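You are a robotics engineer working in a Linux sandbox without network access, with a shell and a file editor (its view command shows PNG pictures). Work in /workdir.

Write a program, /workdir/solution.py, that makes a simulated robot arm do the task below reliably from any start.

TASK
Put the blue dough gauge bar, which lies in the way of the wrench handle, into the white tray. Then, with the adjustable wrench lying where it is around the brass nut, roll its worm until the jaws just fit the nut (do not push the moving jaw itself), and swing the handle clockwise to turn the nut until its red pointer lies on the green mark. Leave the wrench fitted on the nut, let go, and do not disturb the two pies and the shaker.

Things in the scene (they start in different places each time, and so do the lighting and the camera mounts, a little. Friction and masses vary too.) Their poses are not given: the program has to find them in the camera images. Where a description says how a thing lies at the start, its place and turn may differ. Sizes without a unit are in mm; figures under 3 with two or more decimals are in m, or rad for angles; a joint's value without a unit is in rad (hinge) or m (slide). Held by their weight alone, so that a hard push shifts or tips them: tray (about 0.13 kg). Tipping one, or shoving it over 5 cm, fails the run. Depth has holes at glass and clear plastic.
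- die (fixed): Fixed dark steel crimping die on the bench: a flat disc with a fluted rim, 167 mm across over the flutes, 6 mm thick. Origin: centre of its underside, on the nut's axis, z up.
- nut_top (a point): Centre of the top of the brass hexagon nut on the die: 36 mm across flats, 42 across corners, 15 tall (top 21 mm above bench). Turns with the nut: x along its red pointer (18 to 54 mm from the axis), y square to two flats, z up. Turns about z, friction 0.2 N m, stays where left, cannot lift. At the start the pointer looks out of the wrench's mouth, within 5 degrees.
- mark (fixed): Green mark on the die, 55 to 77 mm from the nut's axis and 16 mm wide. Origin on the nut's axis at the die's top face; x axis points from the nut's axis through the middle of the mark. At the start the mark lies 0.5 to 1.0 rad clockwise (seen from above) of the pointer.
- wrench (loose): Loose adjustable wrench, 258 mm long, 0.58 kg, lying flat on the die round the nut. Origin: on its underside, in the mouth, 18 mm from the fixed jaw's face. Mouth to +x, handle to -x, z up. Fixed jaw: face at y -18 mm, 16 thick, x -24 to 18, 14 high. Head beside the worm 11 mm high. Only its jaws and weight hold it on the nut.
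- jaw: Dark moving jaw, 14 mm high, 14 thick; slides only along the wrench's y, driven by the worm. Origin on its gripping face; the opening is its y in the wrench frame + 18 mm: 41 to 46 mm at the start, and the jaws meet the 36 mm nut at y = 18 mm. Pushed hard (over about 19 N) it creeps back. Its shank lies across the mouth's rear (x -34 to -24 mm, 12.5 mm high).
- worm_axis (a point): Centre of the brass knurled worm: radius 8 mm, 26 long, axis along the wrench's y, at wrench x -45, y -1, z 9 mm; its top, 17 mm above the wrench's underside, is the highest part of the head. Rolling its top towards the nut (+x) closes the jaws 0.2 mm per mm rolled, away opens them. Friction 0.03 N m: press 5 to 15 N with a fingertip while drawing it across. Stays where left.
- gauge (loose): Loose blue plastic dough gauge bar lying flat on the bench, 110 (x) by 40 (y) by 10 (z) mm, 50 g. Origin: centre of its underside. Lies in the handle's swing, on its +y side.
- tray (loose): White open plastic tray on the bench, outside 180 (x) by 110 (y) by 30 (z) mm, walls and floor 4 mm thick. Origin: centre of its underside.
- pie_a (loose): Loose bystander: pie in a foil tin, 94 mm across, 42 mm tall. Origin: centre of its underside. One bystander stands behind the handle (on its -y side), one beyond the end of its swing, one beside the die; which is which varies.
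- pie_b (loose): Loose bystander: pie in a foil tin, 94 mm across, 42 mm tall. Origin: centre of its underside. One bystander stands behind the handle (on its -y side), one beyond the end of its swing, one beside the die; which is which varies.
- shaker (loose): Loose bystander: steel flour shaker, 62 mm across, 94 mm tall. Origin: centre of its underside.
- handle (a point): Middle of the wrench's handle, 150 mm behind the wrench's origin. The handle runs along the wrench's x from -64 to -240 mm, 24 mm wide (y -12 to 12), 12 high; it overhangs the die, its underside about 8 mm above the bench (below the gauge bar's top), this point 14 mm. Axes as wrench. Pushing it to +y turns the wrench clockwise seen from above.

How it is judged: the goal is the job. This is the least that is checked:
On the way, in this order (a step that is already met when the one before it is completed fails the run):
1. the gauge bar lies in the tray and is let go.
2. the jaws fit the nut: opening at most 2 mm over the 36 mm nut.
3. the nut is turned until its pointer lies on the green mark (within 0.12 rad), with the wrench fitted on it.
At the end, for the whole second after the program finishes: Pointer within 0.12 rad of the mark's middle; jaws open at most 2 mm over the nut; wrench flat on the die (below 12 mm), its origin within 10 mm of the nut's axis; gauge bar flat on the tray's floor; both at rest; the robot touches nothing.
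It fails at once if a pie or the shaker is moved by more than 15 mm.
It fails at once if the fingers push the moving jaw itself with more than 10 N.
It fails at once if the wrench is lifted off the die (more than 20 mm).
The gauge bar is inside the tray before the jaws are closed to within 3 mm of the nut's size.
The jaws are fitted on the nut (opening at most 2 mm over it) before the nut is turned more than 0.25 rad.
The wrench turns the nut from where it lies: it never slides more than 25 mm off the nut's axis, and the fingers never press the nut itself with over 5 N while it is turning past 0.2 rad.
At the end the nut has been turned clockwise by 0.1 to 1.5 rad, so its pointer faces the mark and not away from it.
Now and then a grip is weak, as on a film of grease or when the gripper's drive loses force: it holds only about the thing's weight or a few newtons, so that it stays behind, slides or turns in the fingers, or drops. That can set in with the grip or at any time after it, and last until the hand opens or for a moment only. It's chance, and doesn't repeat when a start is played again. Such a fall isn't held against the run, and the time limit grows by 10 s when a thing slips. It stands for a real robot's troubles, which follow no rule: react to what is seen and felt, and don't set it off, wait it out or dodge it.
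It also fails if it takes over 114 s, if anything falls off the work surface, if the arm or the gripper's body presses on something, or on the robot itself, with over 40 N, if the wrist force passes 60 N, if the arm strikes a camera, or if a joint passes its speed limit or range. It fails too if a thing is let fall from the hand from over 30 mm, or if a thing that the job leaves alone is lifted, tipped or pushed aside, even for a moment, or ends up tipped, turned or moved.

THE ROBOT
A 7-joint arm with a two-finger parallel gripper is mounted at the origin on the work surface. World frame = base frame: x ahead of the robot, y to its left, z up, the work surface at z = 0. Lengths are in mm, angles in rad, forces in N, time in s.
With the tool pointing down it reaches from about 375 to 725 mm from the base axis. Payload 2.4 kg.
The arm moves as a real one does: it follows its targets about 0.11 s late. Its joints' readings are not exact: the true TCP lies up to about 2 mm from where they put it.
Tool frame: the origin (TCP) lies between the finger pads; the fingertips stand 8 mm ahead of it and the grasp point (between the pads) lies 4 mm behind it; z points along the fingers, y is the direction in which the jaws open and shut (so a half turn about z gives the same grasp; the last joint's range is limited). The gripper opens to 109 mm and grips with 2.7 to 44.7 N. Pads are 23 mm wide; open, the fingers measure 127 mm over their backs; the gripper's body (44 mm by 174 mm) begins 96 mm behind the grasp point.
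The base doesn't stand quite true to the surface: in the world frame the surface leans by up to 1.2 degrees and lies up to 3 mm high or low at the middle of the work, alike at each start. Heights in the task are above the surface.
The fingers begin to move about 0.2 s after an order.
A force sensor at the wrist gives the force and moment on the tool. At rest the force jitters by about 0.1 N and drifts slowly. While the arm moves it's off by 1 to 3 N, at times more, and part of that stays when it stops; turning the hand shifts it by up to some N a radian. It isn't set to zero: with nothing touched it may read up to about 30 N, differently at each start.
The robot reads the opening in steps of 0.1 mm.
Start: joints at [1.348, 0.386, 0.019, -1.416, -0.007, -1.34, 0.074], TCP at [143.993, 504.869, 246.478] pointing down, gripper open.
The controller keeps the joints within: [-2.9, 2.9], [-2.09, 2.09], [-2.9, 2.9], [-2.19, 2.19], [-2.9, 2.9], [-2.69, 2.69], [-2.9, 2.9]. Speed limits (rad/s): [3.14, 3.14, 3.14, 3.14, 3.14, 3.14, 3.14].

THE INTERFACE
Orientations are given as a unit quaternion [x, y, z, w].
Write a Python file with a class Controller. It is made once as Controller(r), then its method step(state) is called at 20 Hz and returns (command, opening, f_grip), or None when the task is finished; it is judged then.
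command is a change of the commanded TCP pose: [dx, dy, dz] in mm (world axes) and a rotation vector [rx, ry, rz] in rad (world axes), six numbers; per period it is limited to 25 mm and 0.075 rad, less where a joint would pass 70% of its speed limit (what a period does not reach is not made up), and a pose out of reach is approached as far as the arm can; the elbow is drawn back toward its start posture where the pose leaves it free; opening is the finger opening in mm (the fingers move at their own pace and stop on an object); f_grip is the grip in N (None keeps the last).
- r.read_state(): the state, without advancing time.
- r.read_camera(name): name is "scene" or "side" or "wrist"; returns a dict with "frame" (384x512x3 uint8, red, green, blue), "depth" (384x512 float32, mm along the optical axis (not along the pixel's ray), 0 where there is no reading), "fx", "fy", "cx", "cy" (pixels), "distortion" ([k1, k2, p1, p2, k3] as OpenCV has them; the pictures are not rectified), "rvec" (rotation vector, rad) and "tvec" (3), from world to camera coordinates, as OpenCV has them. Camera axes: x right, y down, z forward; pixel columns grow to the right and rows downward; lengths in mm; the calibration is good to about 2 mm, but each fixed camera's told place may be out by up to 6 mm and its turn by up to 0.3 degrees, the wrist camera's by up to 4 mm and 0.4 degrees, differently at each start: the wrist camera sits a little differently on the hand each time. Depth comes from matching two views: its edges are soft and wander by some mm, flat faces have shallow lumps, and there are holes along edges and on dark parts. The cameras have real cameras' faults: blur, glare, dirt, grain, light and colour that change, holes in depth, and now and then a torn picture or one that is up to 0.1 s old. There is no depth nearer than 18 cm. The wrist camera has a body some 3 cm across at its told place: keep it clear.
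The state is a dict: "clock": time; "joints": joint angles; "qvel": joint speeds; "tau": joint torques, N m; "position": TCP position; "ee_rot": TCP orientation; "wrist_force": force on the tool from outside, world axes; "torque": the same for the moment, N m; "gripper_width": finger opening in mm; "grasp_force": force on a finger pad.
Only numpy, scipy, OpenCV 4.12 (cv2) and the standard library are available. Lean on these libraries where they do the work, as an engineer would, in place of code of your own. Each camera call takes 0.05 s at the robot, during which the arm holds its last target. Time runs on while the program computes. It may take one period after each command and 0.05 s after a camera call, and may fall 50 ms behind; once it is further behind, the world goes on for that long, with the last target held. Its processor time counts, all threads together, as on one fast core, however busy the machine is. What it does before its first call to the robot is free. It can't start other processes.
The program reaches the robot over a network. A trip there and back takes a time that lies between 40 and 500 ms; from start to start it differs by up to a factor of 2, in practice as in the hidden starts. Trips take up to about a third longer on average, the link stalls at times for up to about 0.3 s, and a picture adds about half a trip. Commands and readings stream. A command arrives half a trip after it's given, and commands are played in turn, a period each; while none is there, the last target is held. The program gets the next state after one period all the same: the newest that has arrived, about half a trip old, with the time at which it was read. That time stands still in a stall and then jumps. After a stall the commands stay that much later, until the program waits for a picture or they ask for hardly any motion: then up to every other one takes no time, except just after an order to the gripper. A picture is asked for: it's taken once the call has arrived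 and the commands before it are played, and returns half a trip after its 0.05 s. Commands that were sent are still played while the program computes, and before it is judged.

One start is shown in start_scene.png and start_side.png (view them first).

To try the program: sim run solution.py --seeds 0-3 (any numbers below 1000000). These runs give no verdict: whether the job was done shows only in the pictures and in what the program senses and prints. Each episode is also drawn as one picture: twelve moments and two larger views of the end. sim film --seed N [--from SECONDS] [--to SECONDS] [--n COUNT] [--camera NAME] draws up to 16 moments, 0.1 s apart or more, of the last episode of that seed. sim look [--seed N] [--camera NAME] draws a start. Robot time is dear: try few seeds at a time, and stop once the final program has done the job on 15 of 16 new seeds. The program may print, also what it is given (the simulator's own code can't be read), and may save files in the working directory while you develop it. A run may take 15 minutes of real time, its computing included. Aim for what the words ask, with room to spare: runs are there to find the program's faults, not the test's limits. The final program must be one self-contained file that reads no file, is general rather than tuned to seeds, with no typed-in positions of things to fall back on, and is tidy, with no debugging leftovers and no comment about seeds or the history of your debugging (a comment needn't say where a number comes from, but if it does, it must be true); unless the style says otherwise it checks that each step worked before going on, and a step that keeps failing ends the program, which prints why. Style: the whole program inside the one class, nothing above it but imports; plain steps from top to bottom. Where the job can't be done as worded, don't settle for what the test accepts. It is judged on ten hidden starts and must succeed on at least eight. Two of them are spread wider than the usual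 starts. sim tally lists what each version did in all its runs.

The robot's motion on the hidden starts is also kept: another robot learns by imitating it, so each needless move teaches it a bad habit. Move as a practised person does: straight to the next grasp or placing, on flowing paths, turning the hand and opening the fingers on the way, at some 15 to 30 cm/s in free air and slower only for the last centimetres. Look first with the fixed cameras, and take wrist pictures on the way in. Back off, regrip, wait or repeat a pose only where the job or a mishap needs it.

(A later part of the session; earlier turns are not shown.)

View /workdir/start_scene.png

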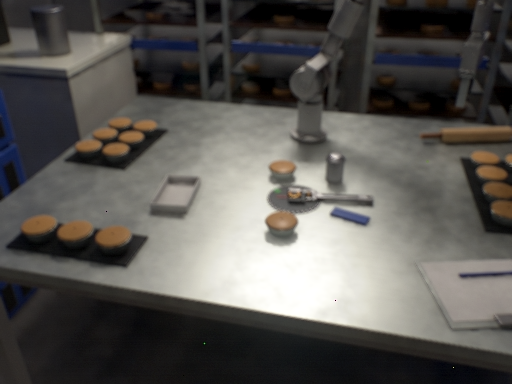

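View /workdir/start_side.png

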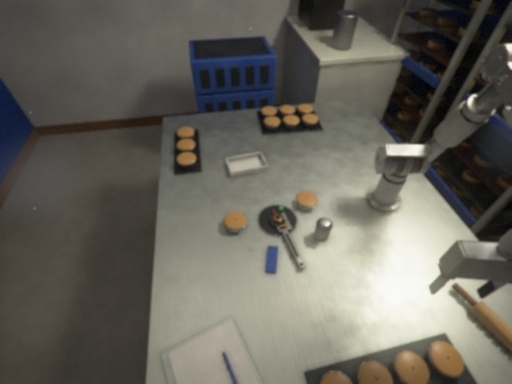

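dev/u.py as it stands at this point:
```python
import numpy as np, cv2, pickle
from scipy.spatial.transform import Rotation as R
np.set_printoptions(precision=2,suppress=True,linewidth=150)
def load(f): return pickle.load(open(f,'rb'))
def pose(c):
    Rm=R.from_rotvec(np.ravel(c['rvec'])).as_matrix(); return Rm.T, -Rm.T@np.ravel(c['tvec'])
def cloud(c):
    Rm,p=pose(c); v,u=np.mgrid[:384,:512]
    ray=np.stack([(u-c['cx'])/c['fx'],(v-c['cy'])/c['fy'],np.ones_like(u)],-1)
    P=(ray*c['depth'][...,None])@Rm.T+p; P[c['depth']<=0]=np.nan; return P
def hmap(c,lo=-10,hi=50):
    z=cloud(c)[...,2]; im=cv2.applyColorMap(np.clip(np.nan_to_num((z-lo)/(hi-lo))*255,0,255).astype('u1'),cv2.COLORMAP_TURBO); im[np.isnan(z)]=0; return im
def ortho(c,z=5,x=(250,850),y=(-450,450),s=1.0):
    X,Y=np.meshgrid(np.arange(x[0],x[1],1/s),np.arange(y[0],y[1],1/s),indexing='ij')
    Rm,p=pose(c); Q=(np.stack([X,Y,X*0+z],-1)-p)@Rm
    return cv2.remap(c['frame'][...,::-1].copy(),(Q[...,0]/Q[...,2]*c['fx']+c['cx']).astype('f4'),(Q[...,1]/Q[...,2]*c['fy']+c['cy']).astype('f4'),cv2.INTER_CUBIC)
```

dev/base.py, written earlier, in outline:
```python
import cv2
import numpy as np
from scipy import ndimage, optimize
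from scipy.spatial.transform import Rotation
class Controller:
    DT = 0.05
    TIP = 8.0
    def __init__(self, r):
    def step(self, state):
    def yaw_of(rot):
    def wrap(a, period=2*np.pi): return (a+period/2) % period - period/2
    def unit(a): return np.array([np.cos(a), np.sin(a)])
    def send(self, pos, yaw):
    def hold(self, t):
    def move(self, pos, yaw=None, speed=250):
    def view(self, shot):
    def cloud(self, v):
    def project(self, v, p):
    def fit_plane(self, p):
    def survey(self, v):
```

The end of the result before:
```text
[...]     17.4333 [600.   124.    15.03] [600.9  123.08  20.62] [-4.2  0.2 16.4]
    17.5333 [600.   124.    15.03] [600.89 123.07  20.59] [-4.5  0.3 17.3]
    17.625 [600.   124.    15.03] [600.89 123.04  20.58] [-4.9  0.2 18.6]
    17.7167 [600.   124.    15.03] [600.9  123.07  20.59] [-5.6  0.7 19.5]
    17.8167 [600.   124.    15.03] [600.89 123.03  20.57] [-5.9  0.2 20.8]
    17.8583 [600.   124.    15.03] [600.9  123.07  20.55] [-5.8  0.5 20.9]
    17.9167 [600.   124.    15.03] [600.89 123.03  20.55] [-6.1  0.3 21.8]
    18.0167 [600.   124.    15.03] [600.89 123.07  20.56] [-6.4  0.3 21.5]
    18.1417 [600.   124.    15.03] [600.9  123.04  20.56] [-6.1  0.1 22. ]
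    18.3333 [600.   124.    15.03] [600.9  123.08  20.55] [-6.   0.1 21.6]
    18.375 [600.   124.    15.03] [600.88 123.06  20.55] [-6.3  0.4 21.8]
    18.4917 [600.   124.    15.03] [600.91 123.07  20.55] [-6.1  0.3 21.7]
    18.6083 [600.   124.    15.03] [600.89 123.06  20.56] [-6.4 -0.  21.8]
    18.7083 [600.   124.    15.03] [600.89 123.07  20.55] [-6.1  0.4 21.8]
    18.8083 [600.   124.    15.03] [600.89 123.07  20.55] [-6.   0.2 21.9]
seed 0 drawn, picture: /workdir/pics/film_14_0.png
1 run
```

```bash
cd /workdir; sim run dev/cap1.py --seeds 1-6 | grep seed; cd dev; python3 -c "
from u import *
D=load('../data/w0.pkl')
cv2.imwrite('../pics/a.png',cv2.resize(np.vstack([np.hstack([s['frame'][...,::-1],hmap(s,-5,35)]) for s,*_ in D[1:]]),None,fx=1.6,fy=1.6,interpolation=cv2.INTER_CUBIC))
cv2.imwrite('../pics/b.png',np.vstack([np.hstack([s['frame'][...,::-1] for s,*_ in load(f'../data/w{i}.pkl')[1:]]) for i in range(1,7)]))
"
```

View /workdir/pics/a.png

View /workdir/pics/b.png

View /workdir/pics/film_14_0.png

```text
seed 1: ran (10.26 s, 0.11 s of it while the program computed)
seed 2: ran (11.83 s, 0.11 s of it while the program computed)
seed 3: ran (11.22 s, 0.11 s of it while the program computed)
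seed 4: ran (11.87 s, 0.1 s of it while the program computed)
seed 5: ran (10.08 s, 0.08 s of it while the program computed)
seed 6: ran (11.17 s, 0.09 s of it while the program computed)
seed 1 drawn, picture: /workdir/pics/film_20_1.png
seed 2 drawn, picture: /workdir/pics/film_20_2.png
seed 3 drawn, picture: /workdir/pics/film_20_3.png
seed 4 drawn, picture: /workdir/pics/film_20_4.png
seed 5 drawn, picture: /workdir/pics/film_20_5.png
seed 6 drawn, picture: /workdir/pics/film_20_6.png
```

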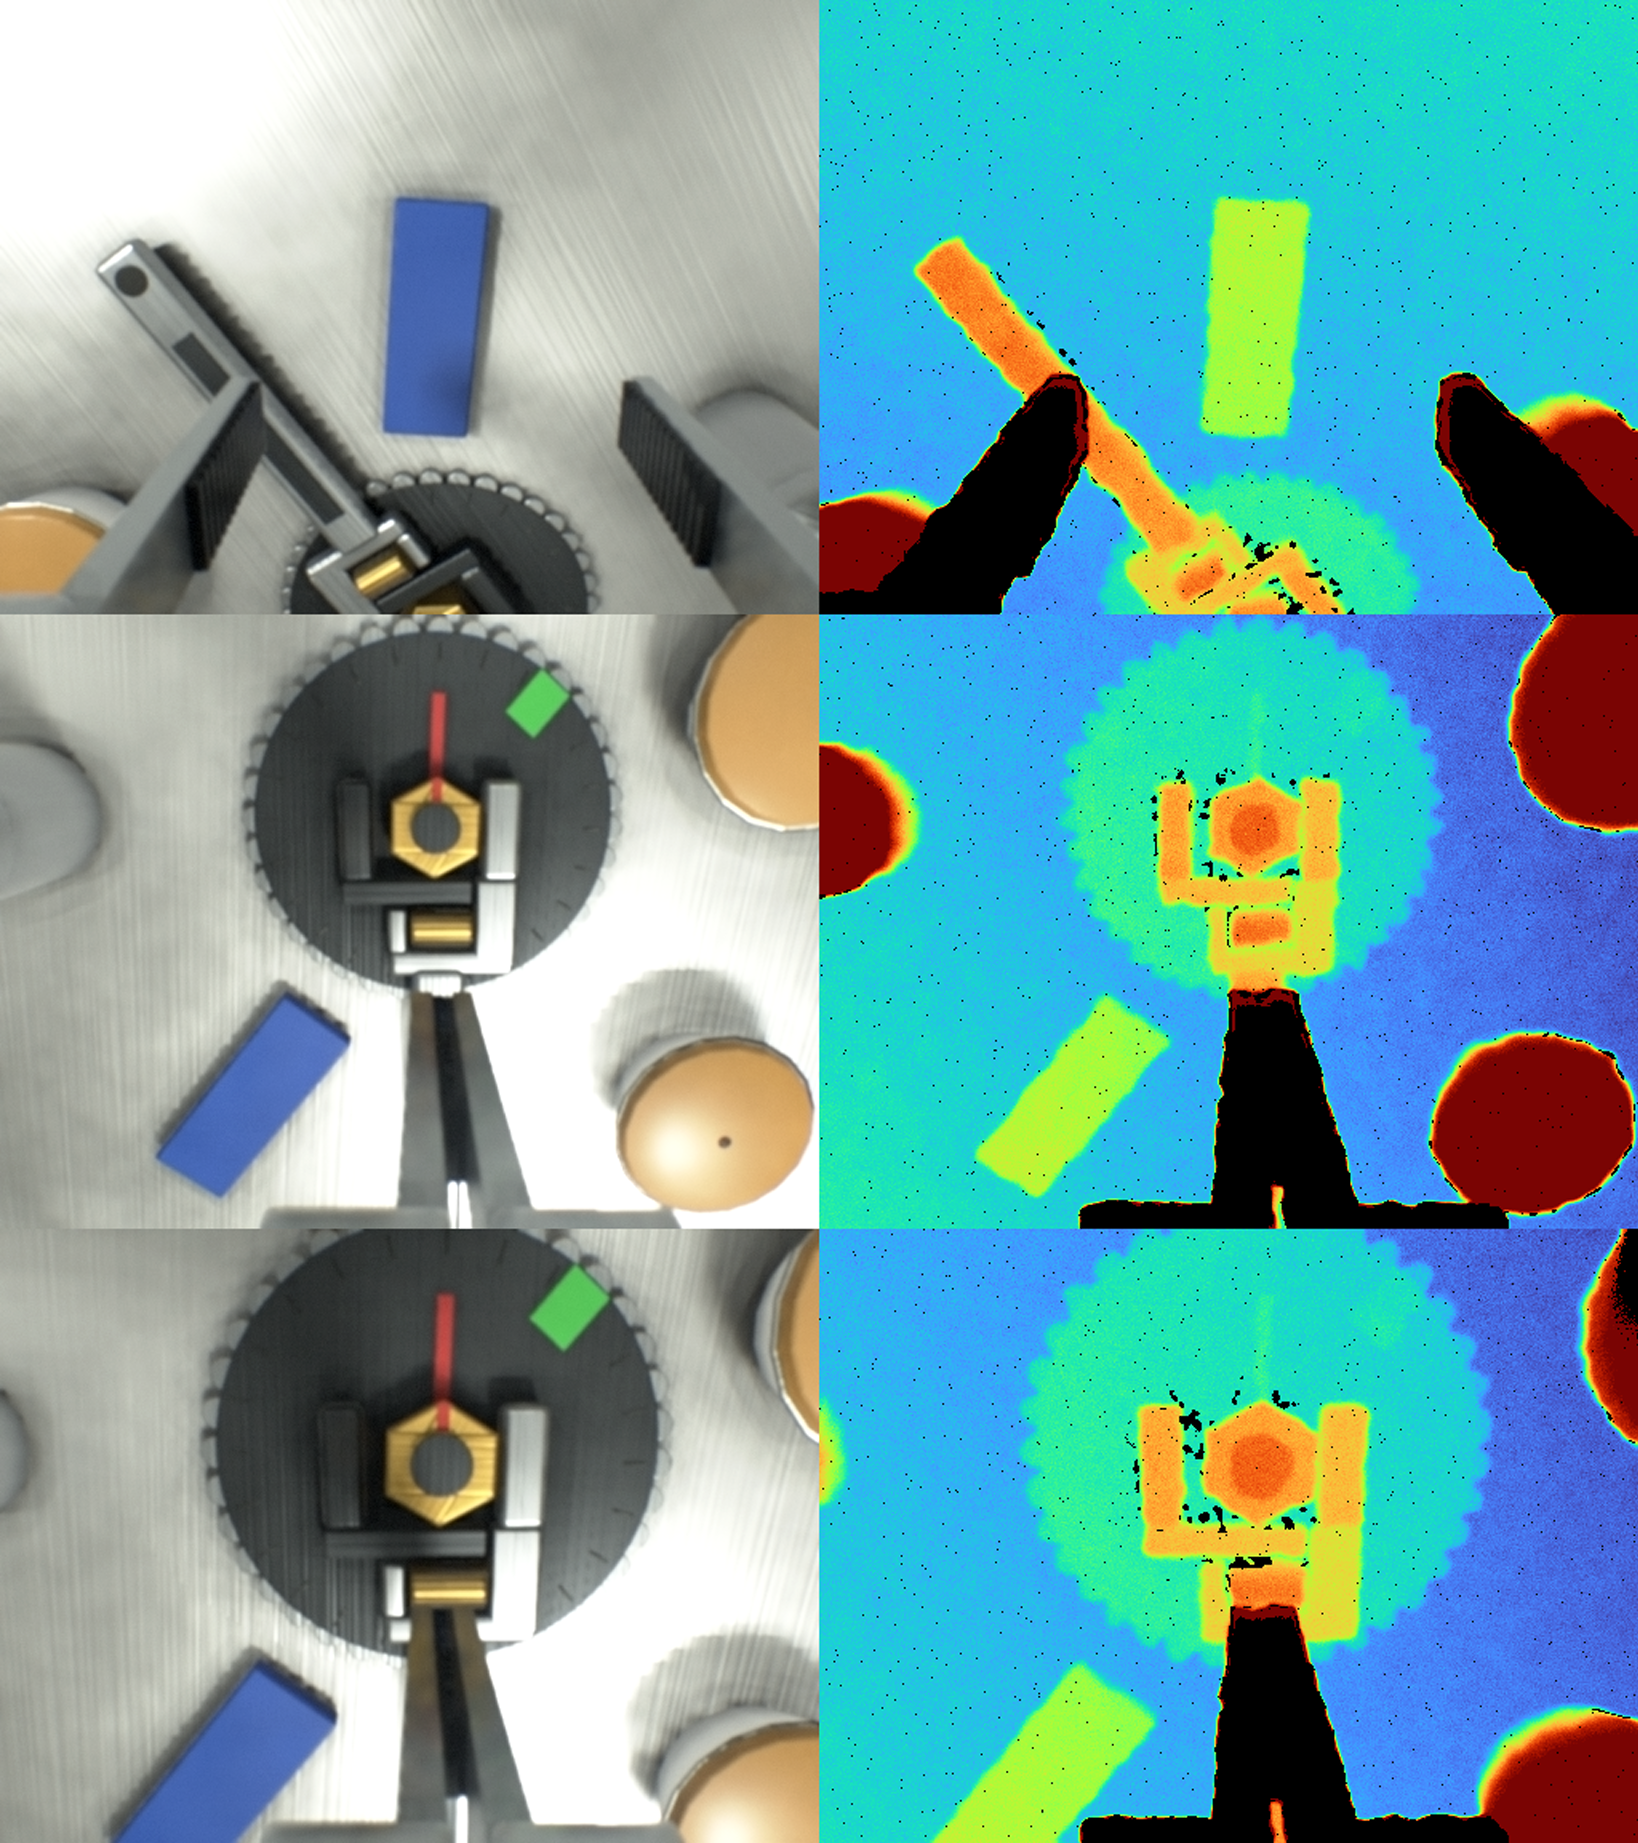

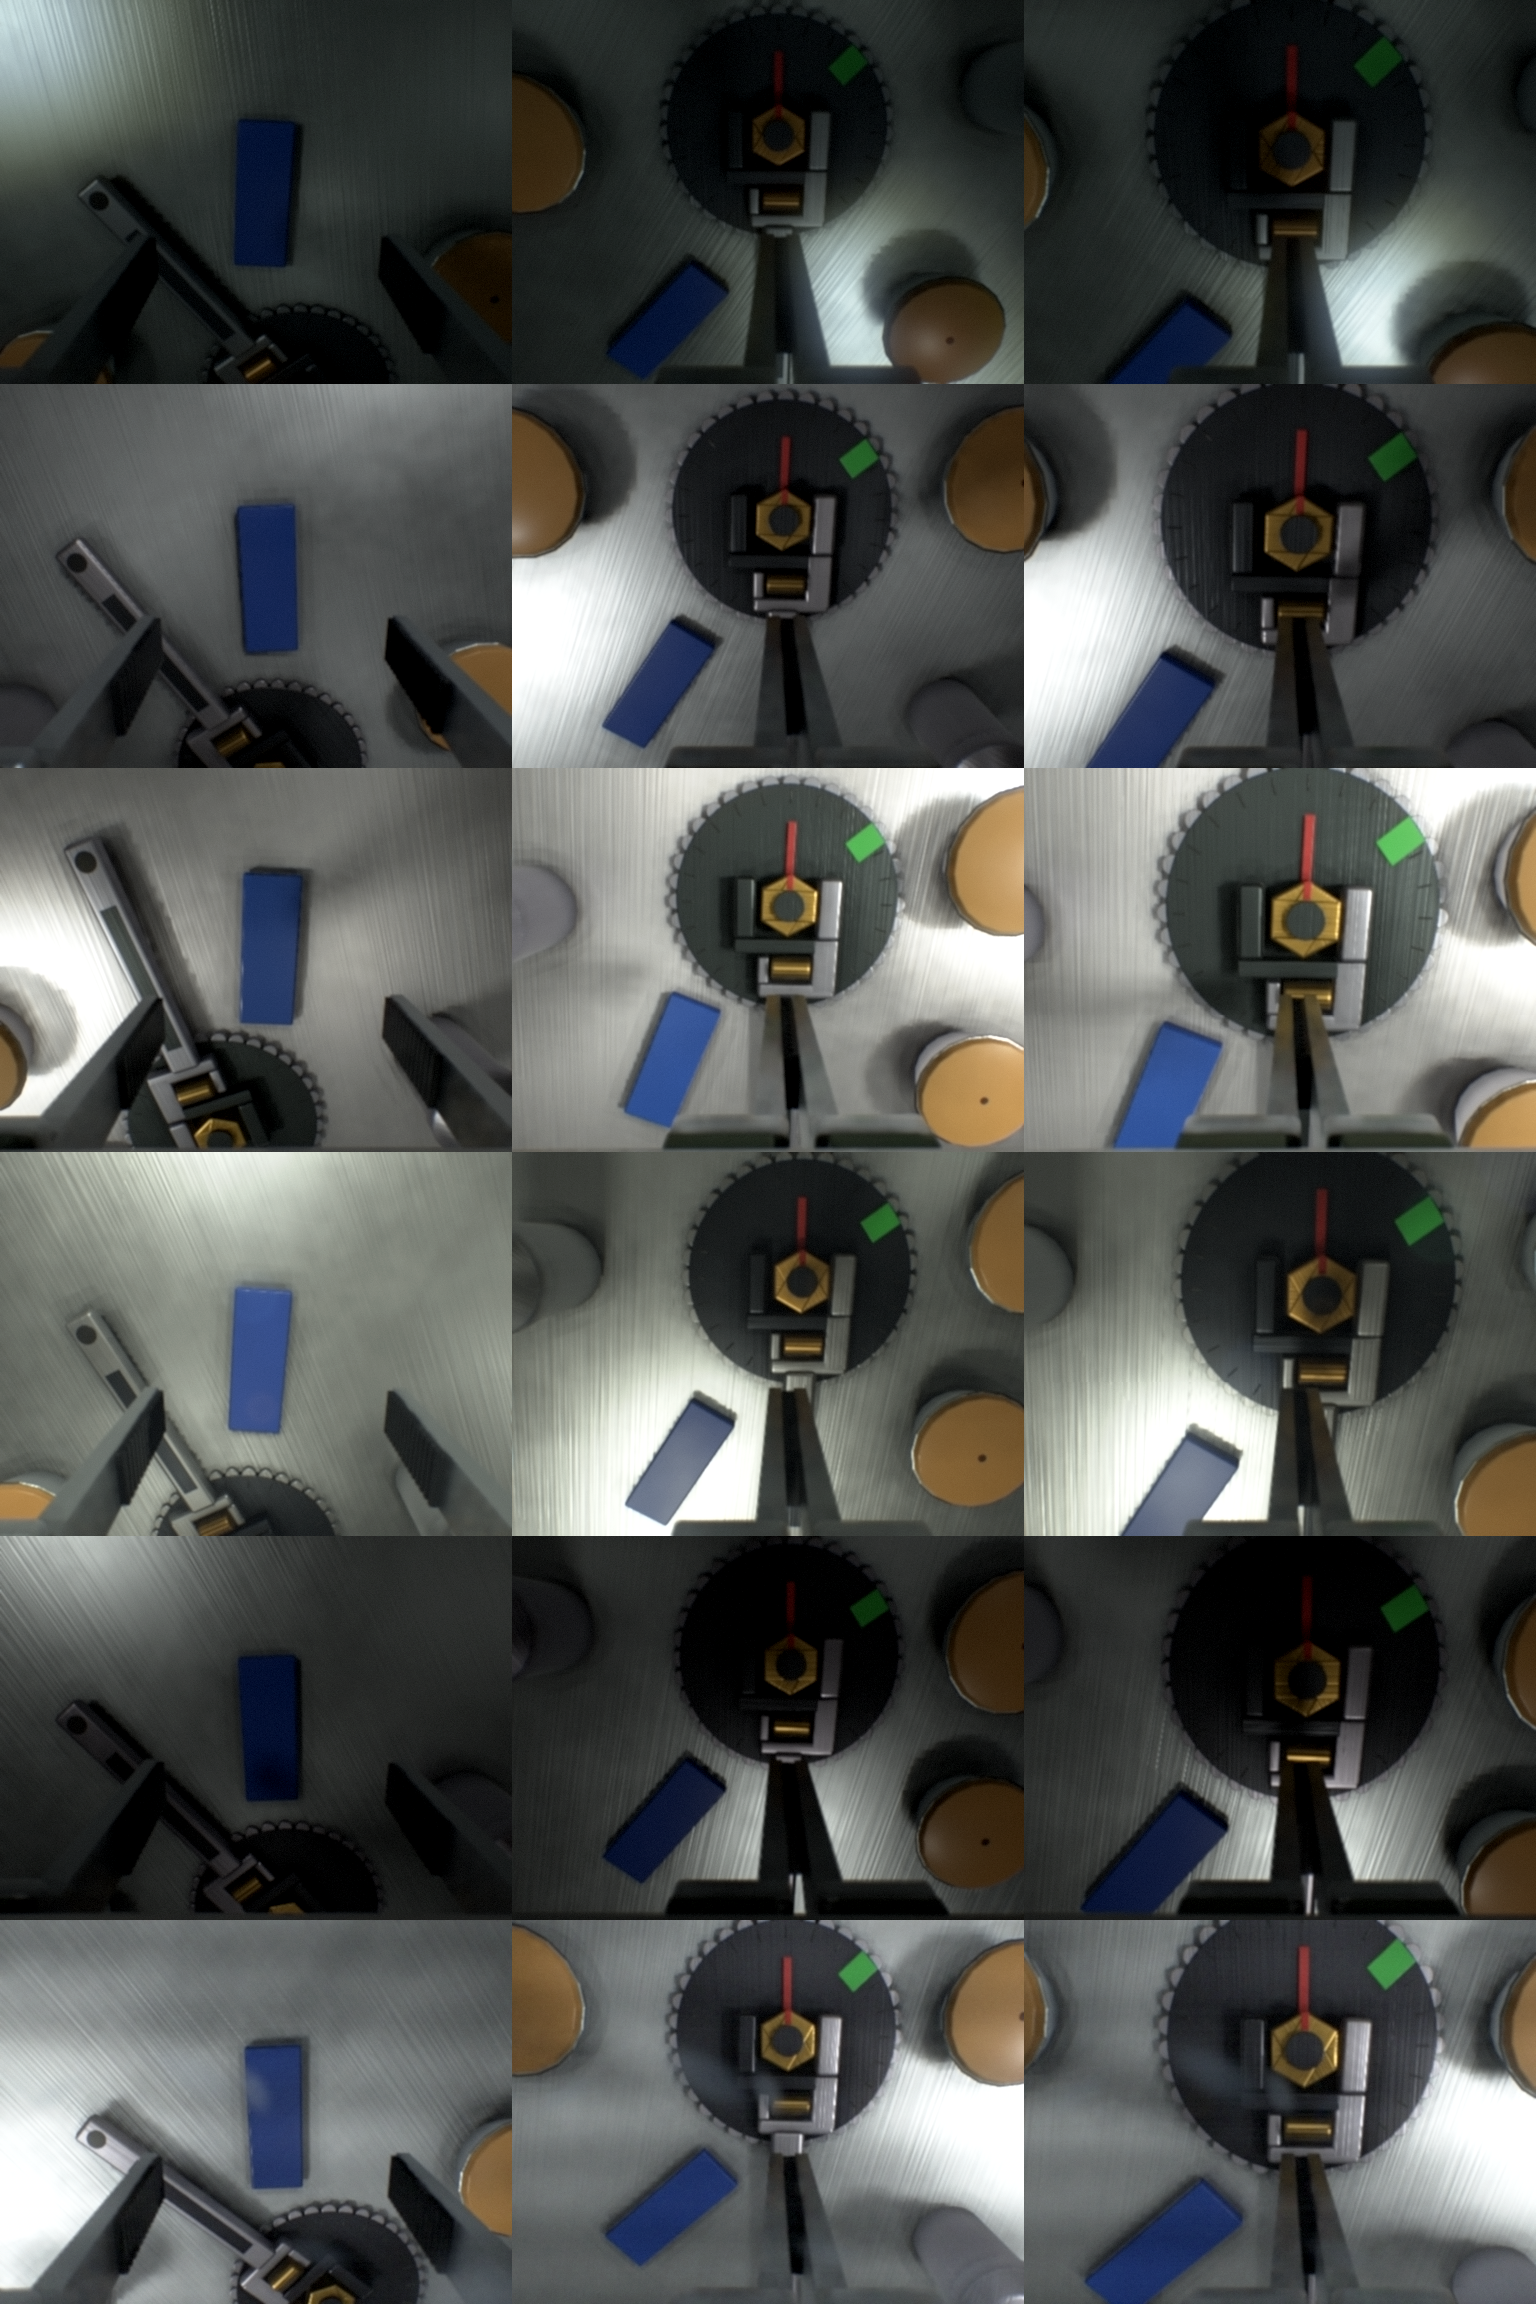

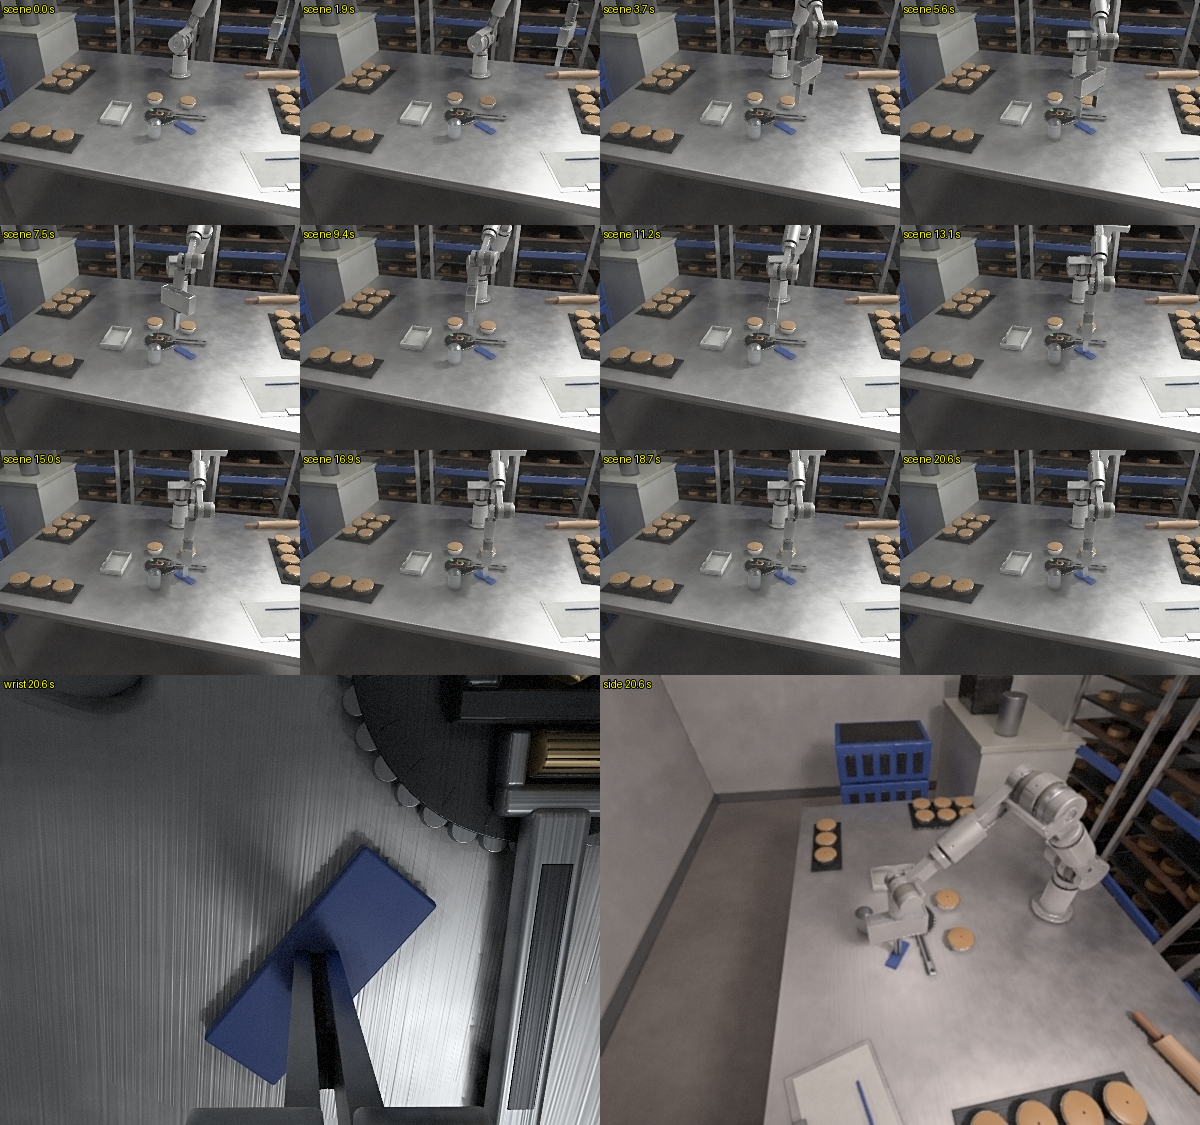

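```bash
cd /workdir/dev; python3 -c "
from u import *
from base import Controller as C
c=C.__new__(C)
rows=[]
for i in range(7):
    D=load(f'../data/w{i}.pkl'); row=[]
    for s,st,p,y in D[2:]:
        P=cloud(s); pl=c.fit_plane(c.cloud(c.view(s))); h=P[...,2]-P[...,:2]@pl[:2]-pl[2]
        im=cv2.applyColorMap(np.clip(np.nan_to_num((h+10)/36)*255,0,255).astype('u1'),cv2.COLORMAP_TURBO); im[np.isnan(h)]=0
        g=(255*(s['frame'][...,::-1]/255.)**.45).astype('u1')
        row+=[cv2.resize(a[60:270,170:380],None,fx=1.7,fy=1.7) for a in (g,im)]
    rows.append(np.hstack(row))
cv2.imwrite('../pics/a.png',np.vstack([rows[i] for i in (1,2,4,5,6)]))
"
```

View /workdir/pics/a.png

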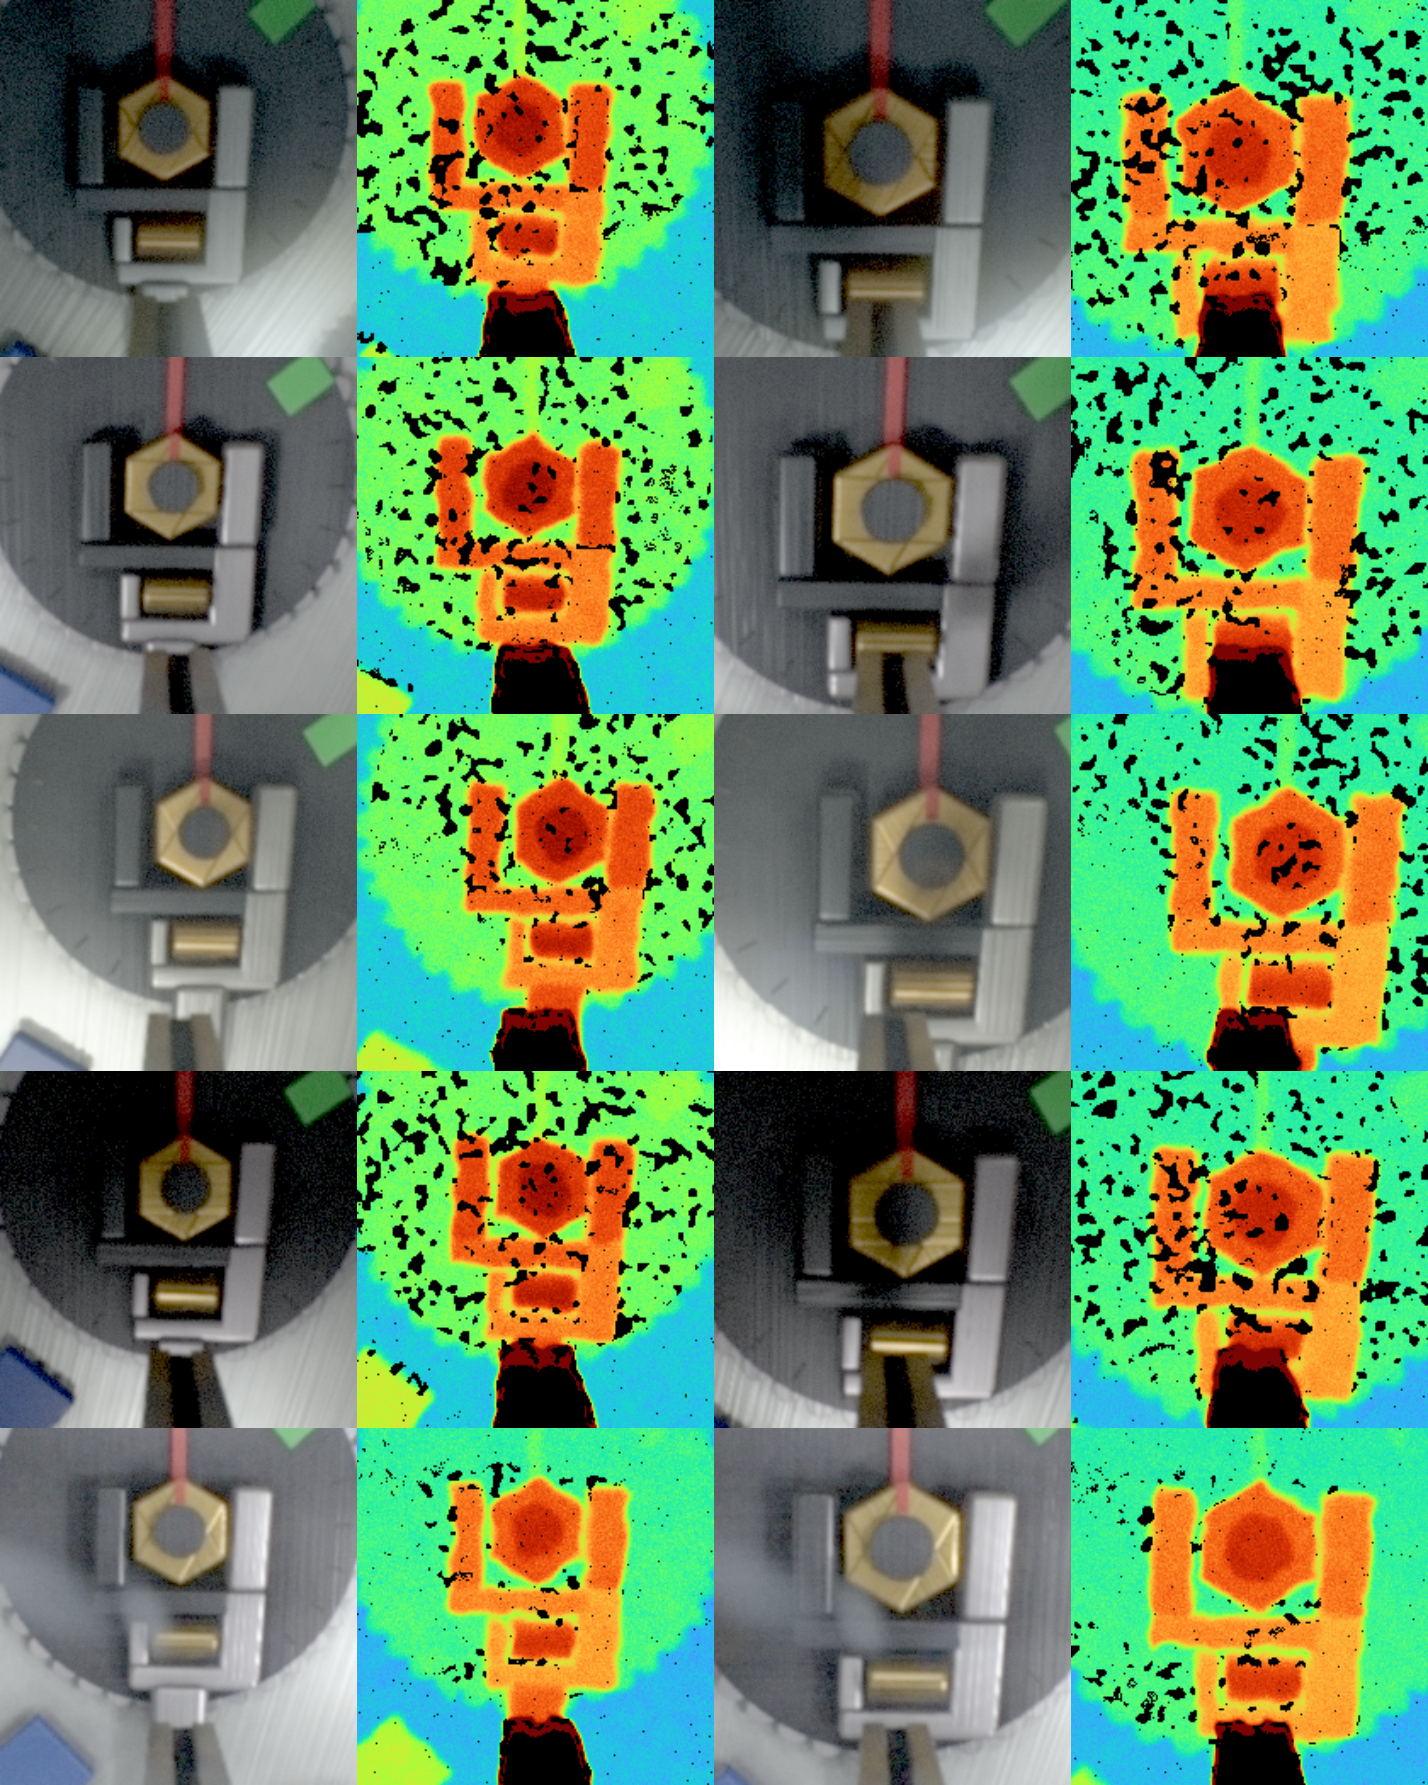

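```bash
cd /workdir/dev; cat > t2.py <<'E'
from u import *
from base import Controller as C
from scipy import ndimage, optimize
import time
c=C.__new__(C)
def prep(s,st):
    v=c.view(s); Rt=R.from_quat(st['ee_rot']).as_matrix()
    t=dict(v); t['R']=Rt.T@v['R']; t['eye']=Rt.T@(v['eye']-st['position'])
    g=ndimage.gaussian_filter(np.log(s['frame'].mean(2)+4),0.8)
    return t,g,st['gripper_width']/2
def score(P,e,L=46,hw=11.5,th=3):
    tot=0
    for t,g,w in P:
        pts=[];nrm=[]
        for s in(-1,1):
            for a,b,n,k in[((hw-1,w,8),(-hw+1,w,8),(0,-1,0),16),((-hw,w,6),(-hw,w,10-L),(-1,-1,0),24),((hw,w+.7,8),(hw,w+th,8),(1,0,0),3)]:
                pts.append(np.linspace(a,b,k)*[1,s,1]); nrm.append(np.tile(np.array(n)/np.linalg.norm(n)*[1,s,1],(k,1)))
        pts=np.vstack(pts);nrm=np.vstack(nrm)
        q=pts-np.asarray(e)[...,None,:]
        f=lambda p:ndimage.map_coordinates(g,np.moveaxis(c.project(t,p)[...,::-1],-1,0),order=1)
        tot=tot+np.tanh((f(q+.6*nrm)-f(q-.6*nrm))/.5).mean(-1)
    return tot/len(P)
def cal(P):
    G=np.stack(np.meshgrid(*[np.arange(-6,6.1,1)]*3),-1).reshape(-1,3)
    e=G[score(P,G).argmax()]
    G=e+G/8; s=score(P,G); return G[s.argmax()],s.max()
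E_={}
for i in range(13):
    d=load(f'../data/s{i}.pkl'); P=[prep(d['wrist'],d['st'])]
    t0=time.time(); e,s=cal(P); dt=time.time()-t0
    v=c.view(d['wrist']); Rt=R.from_quat(d['st']['ee_rot']).as_matrix()
    p=c.cloud(v); p=p[np.hypot(p[:,0]-150,p[:,1]-490)<50]; z=np.median(p[:,2])
    print(i,e,round(s,2),round(dt,2),'z',round(z,1),round(z+(Rt@e)[2],1)); E_[i]=e
for k in range(7):
    D=load(f'../data/w{k}.pkl'); e,s=cal([prep(D[1][0],D[1][1])]); 
    zs=[]
    for sh,st,pp,y in D[1:]:
        p=c.cloud(c.view(sh)); pl=c.fit_plane(p); zs.append(pp[:2]@pl[:2]+pl[2]-e[2]-((pp[0]-550)*.016+pp[1]*.009)); zs+=list(pl[:2]*1000)
    print(k,e,round(s,2),np.array(zs), D[1][1]['position']-D[1][2])
print(np.mean(list(E_.values()),0))
E
python3 t2.py
```

```text
0 [ 2.25 -1.38  4.25] 0.76 0.06 z 2.4 -1.8
1 [2.25 2.5  3.88] 0.97 0.05 z 1.4 -2.5
2 [-0.88 -0.12  1.12] 0.93 0.05 z -6.5 -7.6
3 [ 0.12 -0.25  5.12] 0.88 0.05 z -0.7 -5.8
4 [ 3.12 -0.62  2.62] 0.78 0.05 z 1.1 -1.6
5 [ 0.12 -1.25  6.75] 0.91 0.05 z 4.2 -2.6
6 [-2.12 -1.12  1.5 ] 0.97 0.05 z -6.2 -7.7
7 [1.12 1.5  4.75] 0.72 0.05 z -0.2 -4.9
8 [0.38 0.75 4.75] 0.91 0.05 z -1.6 -6.3
9 [ 0.   -1.75  4.25] 0.82 0.05 z 0.3 -3.9
10 [2.62 2.38 2.38] 0.98 0.05 z -1.0 -3.4
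11 [-1.12  0.38  6.5 ] 0.98 0.05 z 1.8 -4.7
12 [ 3.38 -1.25  3.12] 0.98 0.05 z -2.6 -5.7
0 [ 2.88 -1.38  5.  ] 0.75 [-1.55 10.33 11.85 -1.88 20.66 11.6  -0.52 19.07 -3.78] [ 0.93 -0.09 -0.05]
1 [2.5  2.5  3.12] 0.94 [-0.43 14.12  8.31 -0.89 15.87 12.48  0.31 22.62  0.77] [ 0.86 -0.65  0.14]
2 [ 1.12 -0.25  5.5 ] 0.82 [-3.95 12.54  9.31 -4.33 17.64 13.24 -2.66 21.16 -0.31] [0.91 0.39 0.04]
3 [ 0.75 -0.62  0.5 ] 0.88 [-4.38 13.95  8.8  -3.52 14.62  3.78 -2.72 14.48 -1.55] [0.87 0.51 0.09]
4 [ 3.12 -0.38  3.25] 0.85 [-1.25 18.77  9.28 -1.6  12.09  9.26 -0.33  9.79 -4.56] [ 0.96 -0.78  0.14]
5 [-1.88 -1.    1.75] 0.86 [-4.95 16.28 10.11 -5.14 14.84  8.87 -3.17 14.64 -4.95] [ 0.86 -0.53  0.05]
6 [ 1.   -1.88  6.75] 0.9 [-1.42 13.25 10.22 -0.36 20.5   0.54 -0.44 19.5  -4.68] [0.75 0.24 0.19]
[ 0.87 -0.02  3.92]
```

```bash
cd /workdir/dev; cat > t3.py <<'E'
from u import *
from base import Controller as C
from scipy import ndimage, optimize
from scipy.special import expit
import time
c=C.__new__(C)
def plane(p,pl):
    p=p[::11]; a=np.c_[p[:,:2],np.ones(len(p))]
    r=p[:,2]-a@pl; r0=np.percentile(r[abs(r)<15],30); keep=abs(r-r0)<3
    for _ in range(6):
        pl=np.linalg.lstsq(a[keep],p[keep,2],rcond=None)[0]; keep=abs(p[:,2]-a@pl)<2
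    return pl
def model(q,xy):
    d=xy-q[:2]; x,y=d@c.unit(q[2]),d@c.unit(q[2]+np.pi/2); j=q[3]-18
    m=np.zeros(len(x))
    for x0,x1,y0,y1,h in[(-24,18,-34,-18,14),(-24,18,j,j+14,14),(-34,-24,-18,j+14,12.5),(-64,-24,-34,-17,11),(-64,-35,-20,20,11),(-53,-37,-14,12,15.5),(-240,-64,-12,12,14)]:
        m=np.maximum(m,h*expit(np.minimum(np.minimum(x-x0,x1-x),np.minimum(y-y0,y1-y))/q[4]))
    return m
rows=[];acc=[]
for k in range(7):
    D=load(f'../data/w{k}.pkl'); pl0=c.fit_plane(c.cloud(c.view(D[0][0])))
    for s,st,pp,yaw in D[2:]:
        v=c.view(s); p=c.cloud(v); pl=plane(p,pl0); h=p[:,2]-p[:,:2]@pl[:2]-pl[2]-6
        n=pp[:2]+45*c.unit(yaw)
        m=(np.linalg.norm(p[:,:2]-n,axis=1)<75)&(h<19); xy,h=p[m,:2][::3],h[m][::3]
        nn=xy[(h>15.5)&(np.linalg.norm(xy-n,axis=1)<28)].mean(0)
        m=np.linalg.norm(xy-nn,axis=1)>20; xy,h=xy[m],h[m]
        t0=time.time()
        r=optimize.least_squares(lambda q:model(np.r_[q,1.5],xy)-h,np.r_[nn,yaw,43],loss='soft_l1',f_scale=2,x_scale=[1,1,.02,1])
        r=optimize.least_squares(lambda q:model(np.r_[q,.6],xy)-h,r.x,loss='soft_l1',f_scale=2,x_scale=[1,1,.02,1])
        q=r.x; print(k,q[:2],round(q[2],3),round(q[3],1),nn-q[:2],np.mean(abs(r.fun)).round(2),pl[:2]*1e3,round(time.time()-t0,2))
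        X,Y=np.mgrid[85:-85:-.25,60:-60:-.25]; W=q[:2]+X[...,None]*c.unit(q[2])+Y[...,None]*c.unit(q[2]+np.pi/2)
        uv=c.project(v,np.dstack([W,W@pl[:2]+pl[2]+20])).astype('f4')
        g=(255*(s['frame'][...,::-1]/255.)**.5).astype('u1'); im=cv2.remap(g,uv,None,cv2.INTER_CUBIC)
        P=cloud(s); H=(P[...,2]-P[...,:2]@pl[:2]-pl[2]-6).astype('f4'); acc.append(cv2.remap(H,uv,None,cv2.INTER_NEAREST))
        for y in(-34,-18,q[3]-18,q[3]-4): cv2.line(im,(int((60-y)*4),230),(int((60-y)*4),290),(0,255,255))
        rows.append(im)
A=np.nanmedian(acc,0); im=cv2.applyColorMap(np.clip(np.nan_to_num(A/18)*255,0,255).astype('u1'),cv2.COLORMAP_TURBO)
for a in range(-80,90,10): cv2.line(im,(0,(85-a)*4),(480,(85-a)*4),(255,255,255) if a==0 else(90,90,90)); cv2.line(im,((60-a)*4,0),((60-a)*4,680),(255,255,255) if a==0 else(90,90,90))
L=[im]+rows[1::2]
cv2.imwrite('../pics/a.png',np.vstack([np.hstack(L[:4]),np.hstack(L[4:])]))
E
python3 t3.py 2>/dev/null
```

View /workdir/pics/a.png

```text
0 [521.91 -16.19] -1.487 46.3 [1.53 0.52] 0.91 [20.63 11.62] 0.09
0 [521.51 -16.34] -1.494 46.1 [1.49 0.81] 0.84 [20.96 12.  ] 0.11
1 [549.64 -19.75] -1.023 42.0 [2.6  0.28] 0.89 [15.76 12.43] 0.07
1 [549.35 -19.94] -1.03 42.3 [ 2.02 -0.19] 0.85 [15.76 12.55] 0.11
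2 [ 585.44 -113.13] -1.219 43.3 [ 3.04 -0.65] 0.95 [17.64 13.15] 0.1
2 [ 585.17 -113.14] -1.223 43.5 [2.8  0.05] 0.88 [17.88 13.36] 0.1
3 [577.95 -64.93] -1.496 42.7 [ 2.67 -0.44] 0.89 [16.5  12.43] 0.09
3 [578.2 -65.2] -1.486 42.6 [1.55 0.24] 0.85 [16.61 12.72] 0.11
4 [526.36  61.59] -1.488 42.6 [ 2.58 -0.15] 1.12 [12.09  9.36] 0.09
4 [526.53  61.62] -1.484 42.5 [2.52 0.04] 1.05 [11.99  9.75] 0.11
5 [490.07 100.02] -1.388 41.8 [1.67 1.11] 1.0 [14.73  9.22] 0.09
5 [490.17 100.51] -1.38 41.8 [1.72 0.55] 0.9 [14.9   9.26] 0.11
6 [652.79 -59.57] -1.359 41.5 [ 3.15 -0.4 ] 0.98 [17.33 13.04] 0.08
6 [652.52 -59.54] -1.367 41.5 [2.87 0.24] 0.93 [17.54 12.94] 0.11
```

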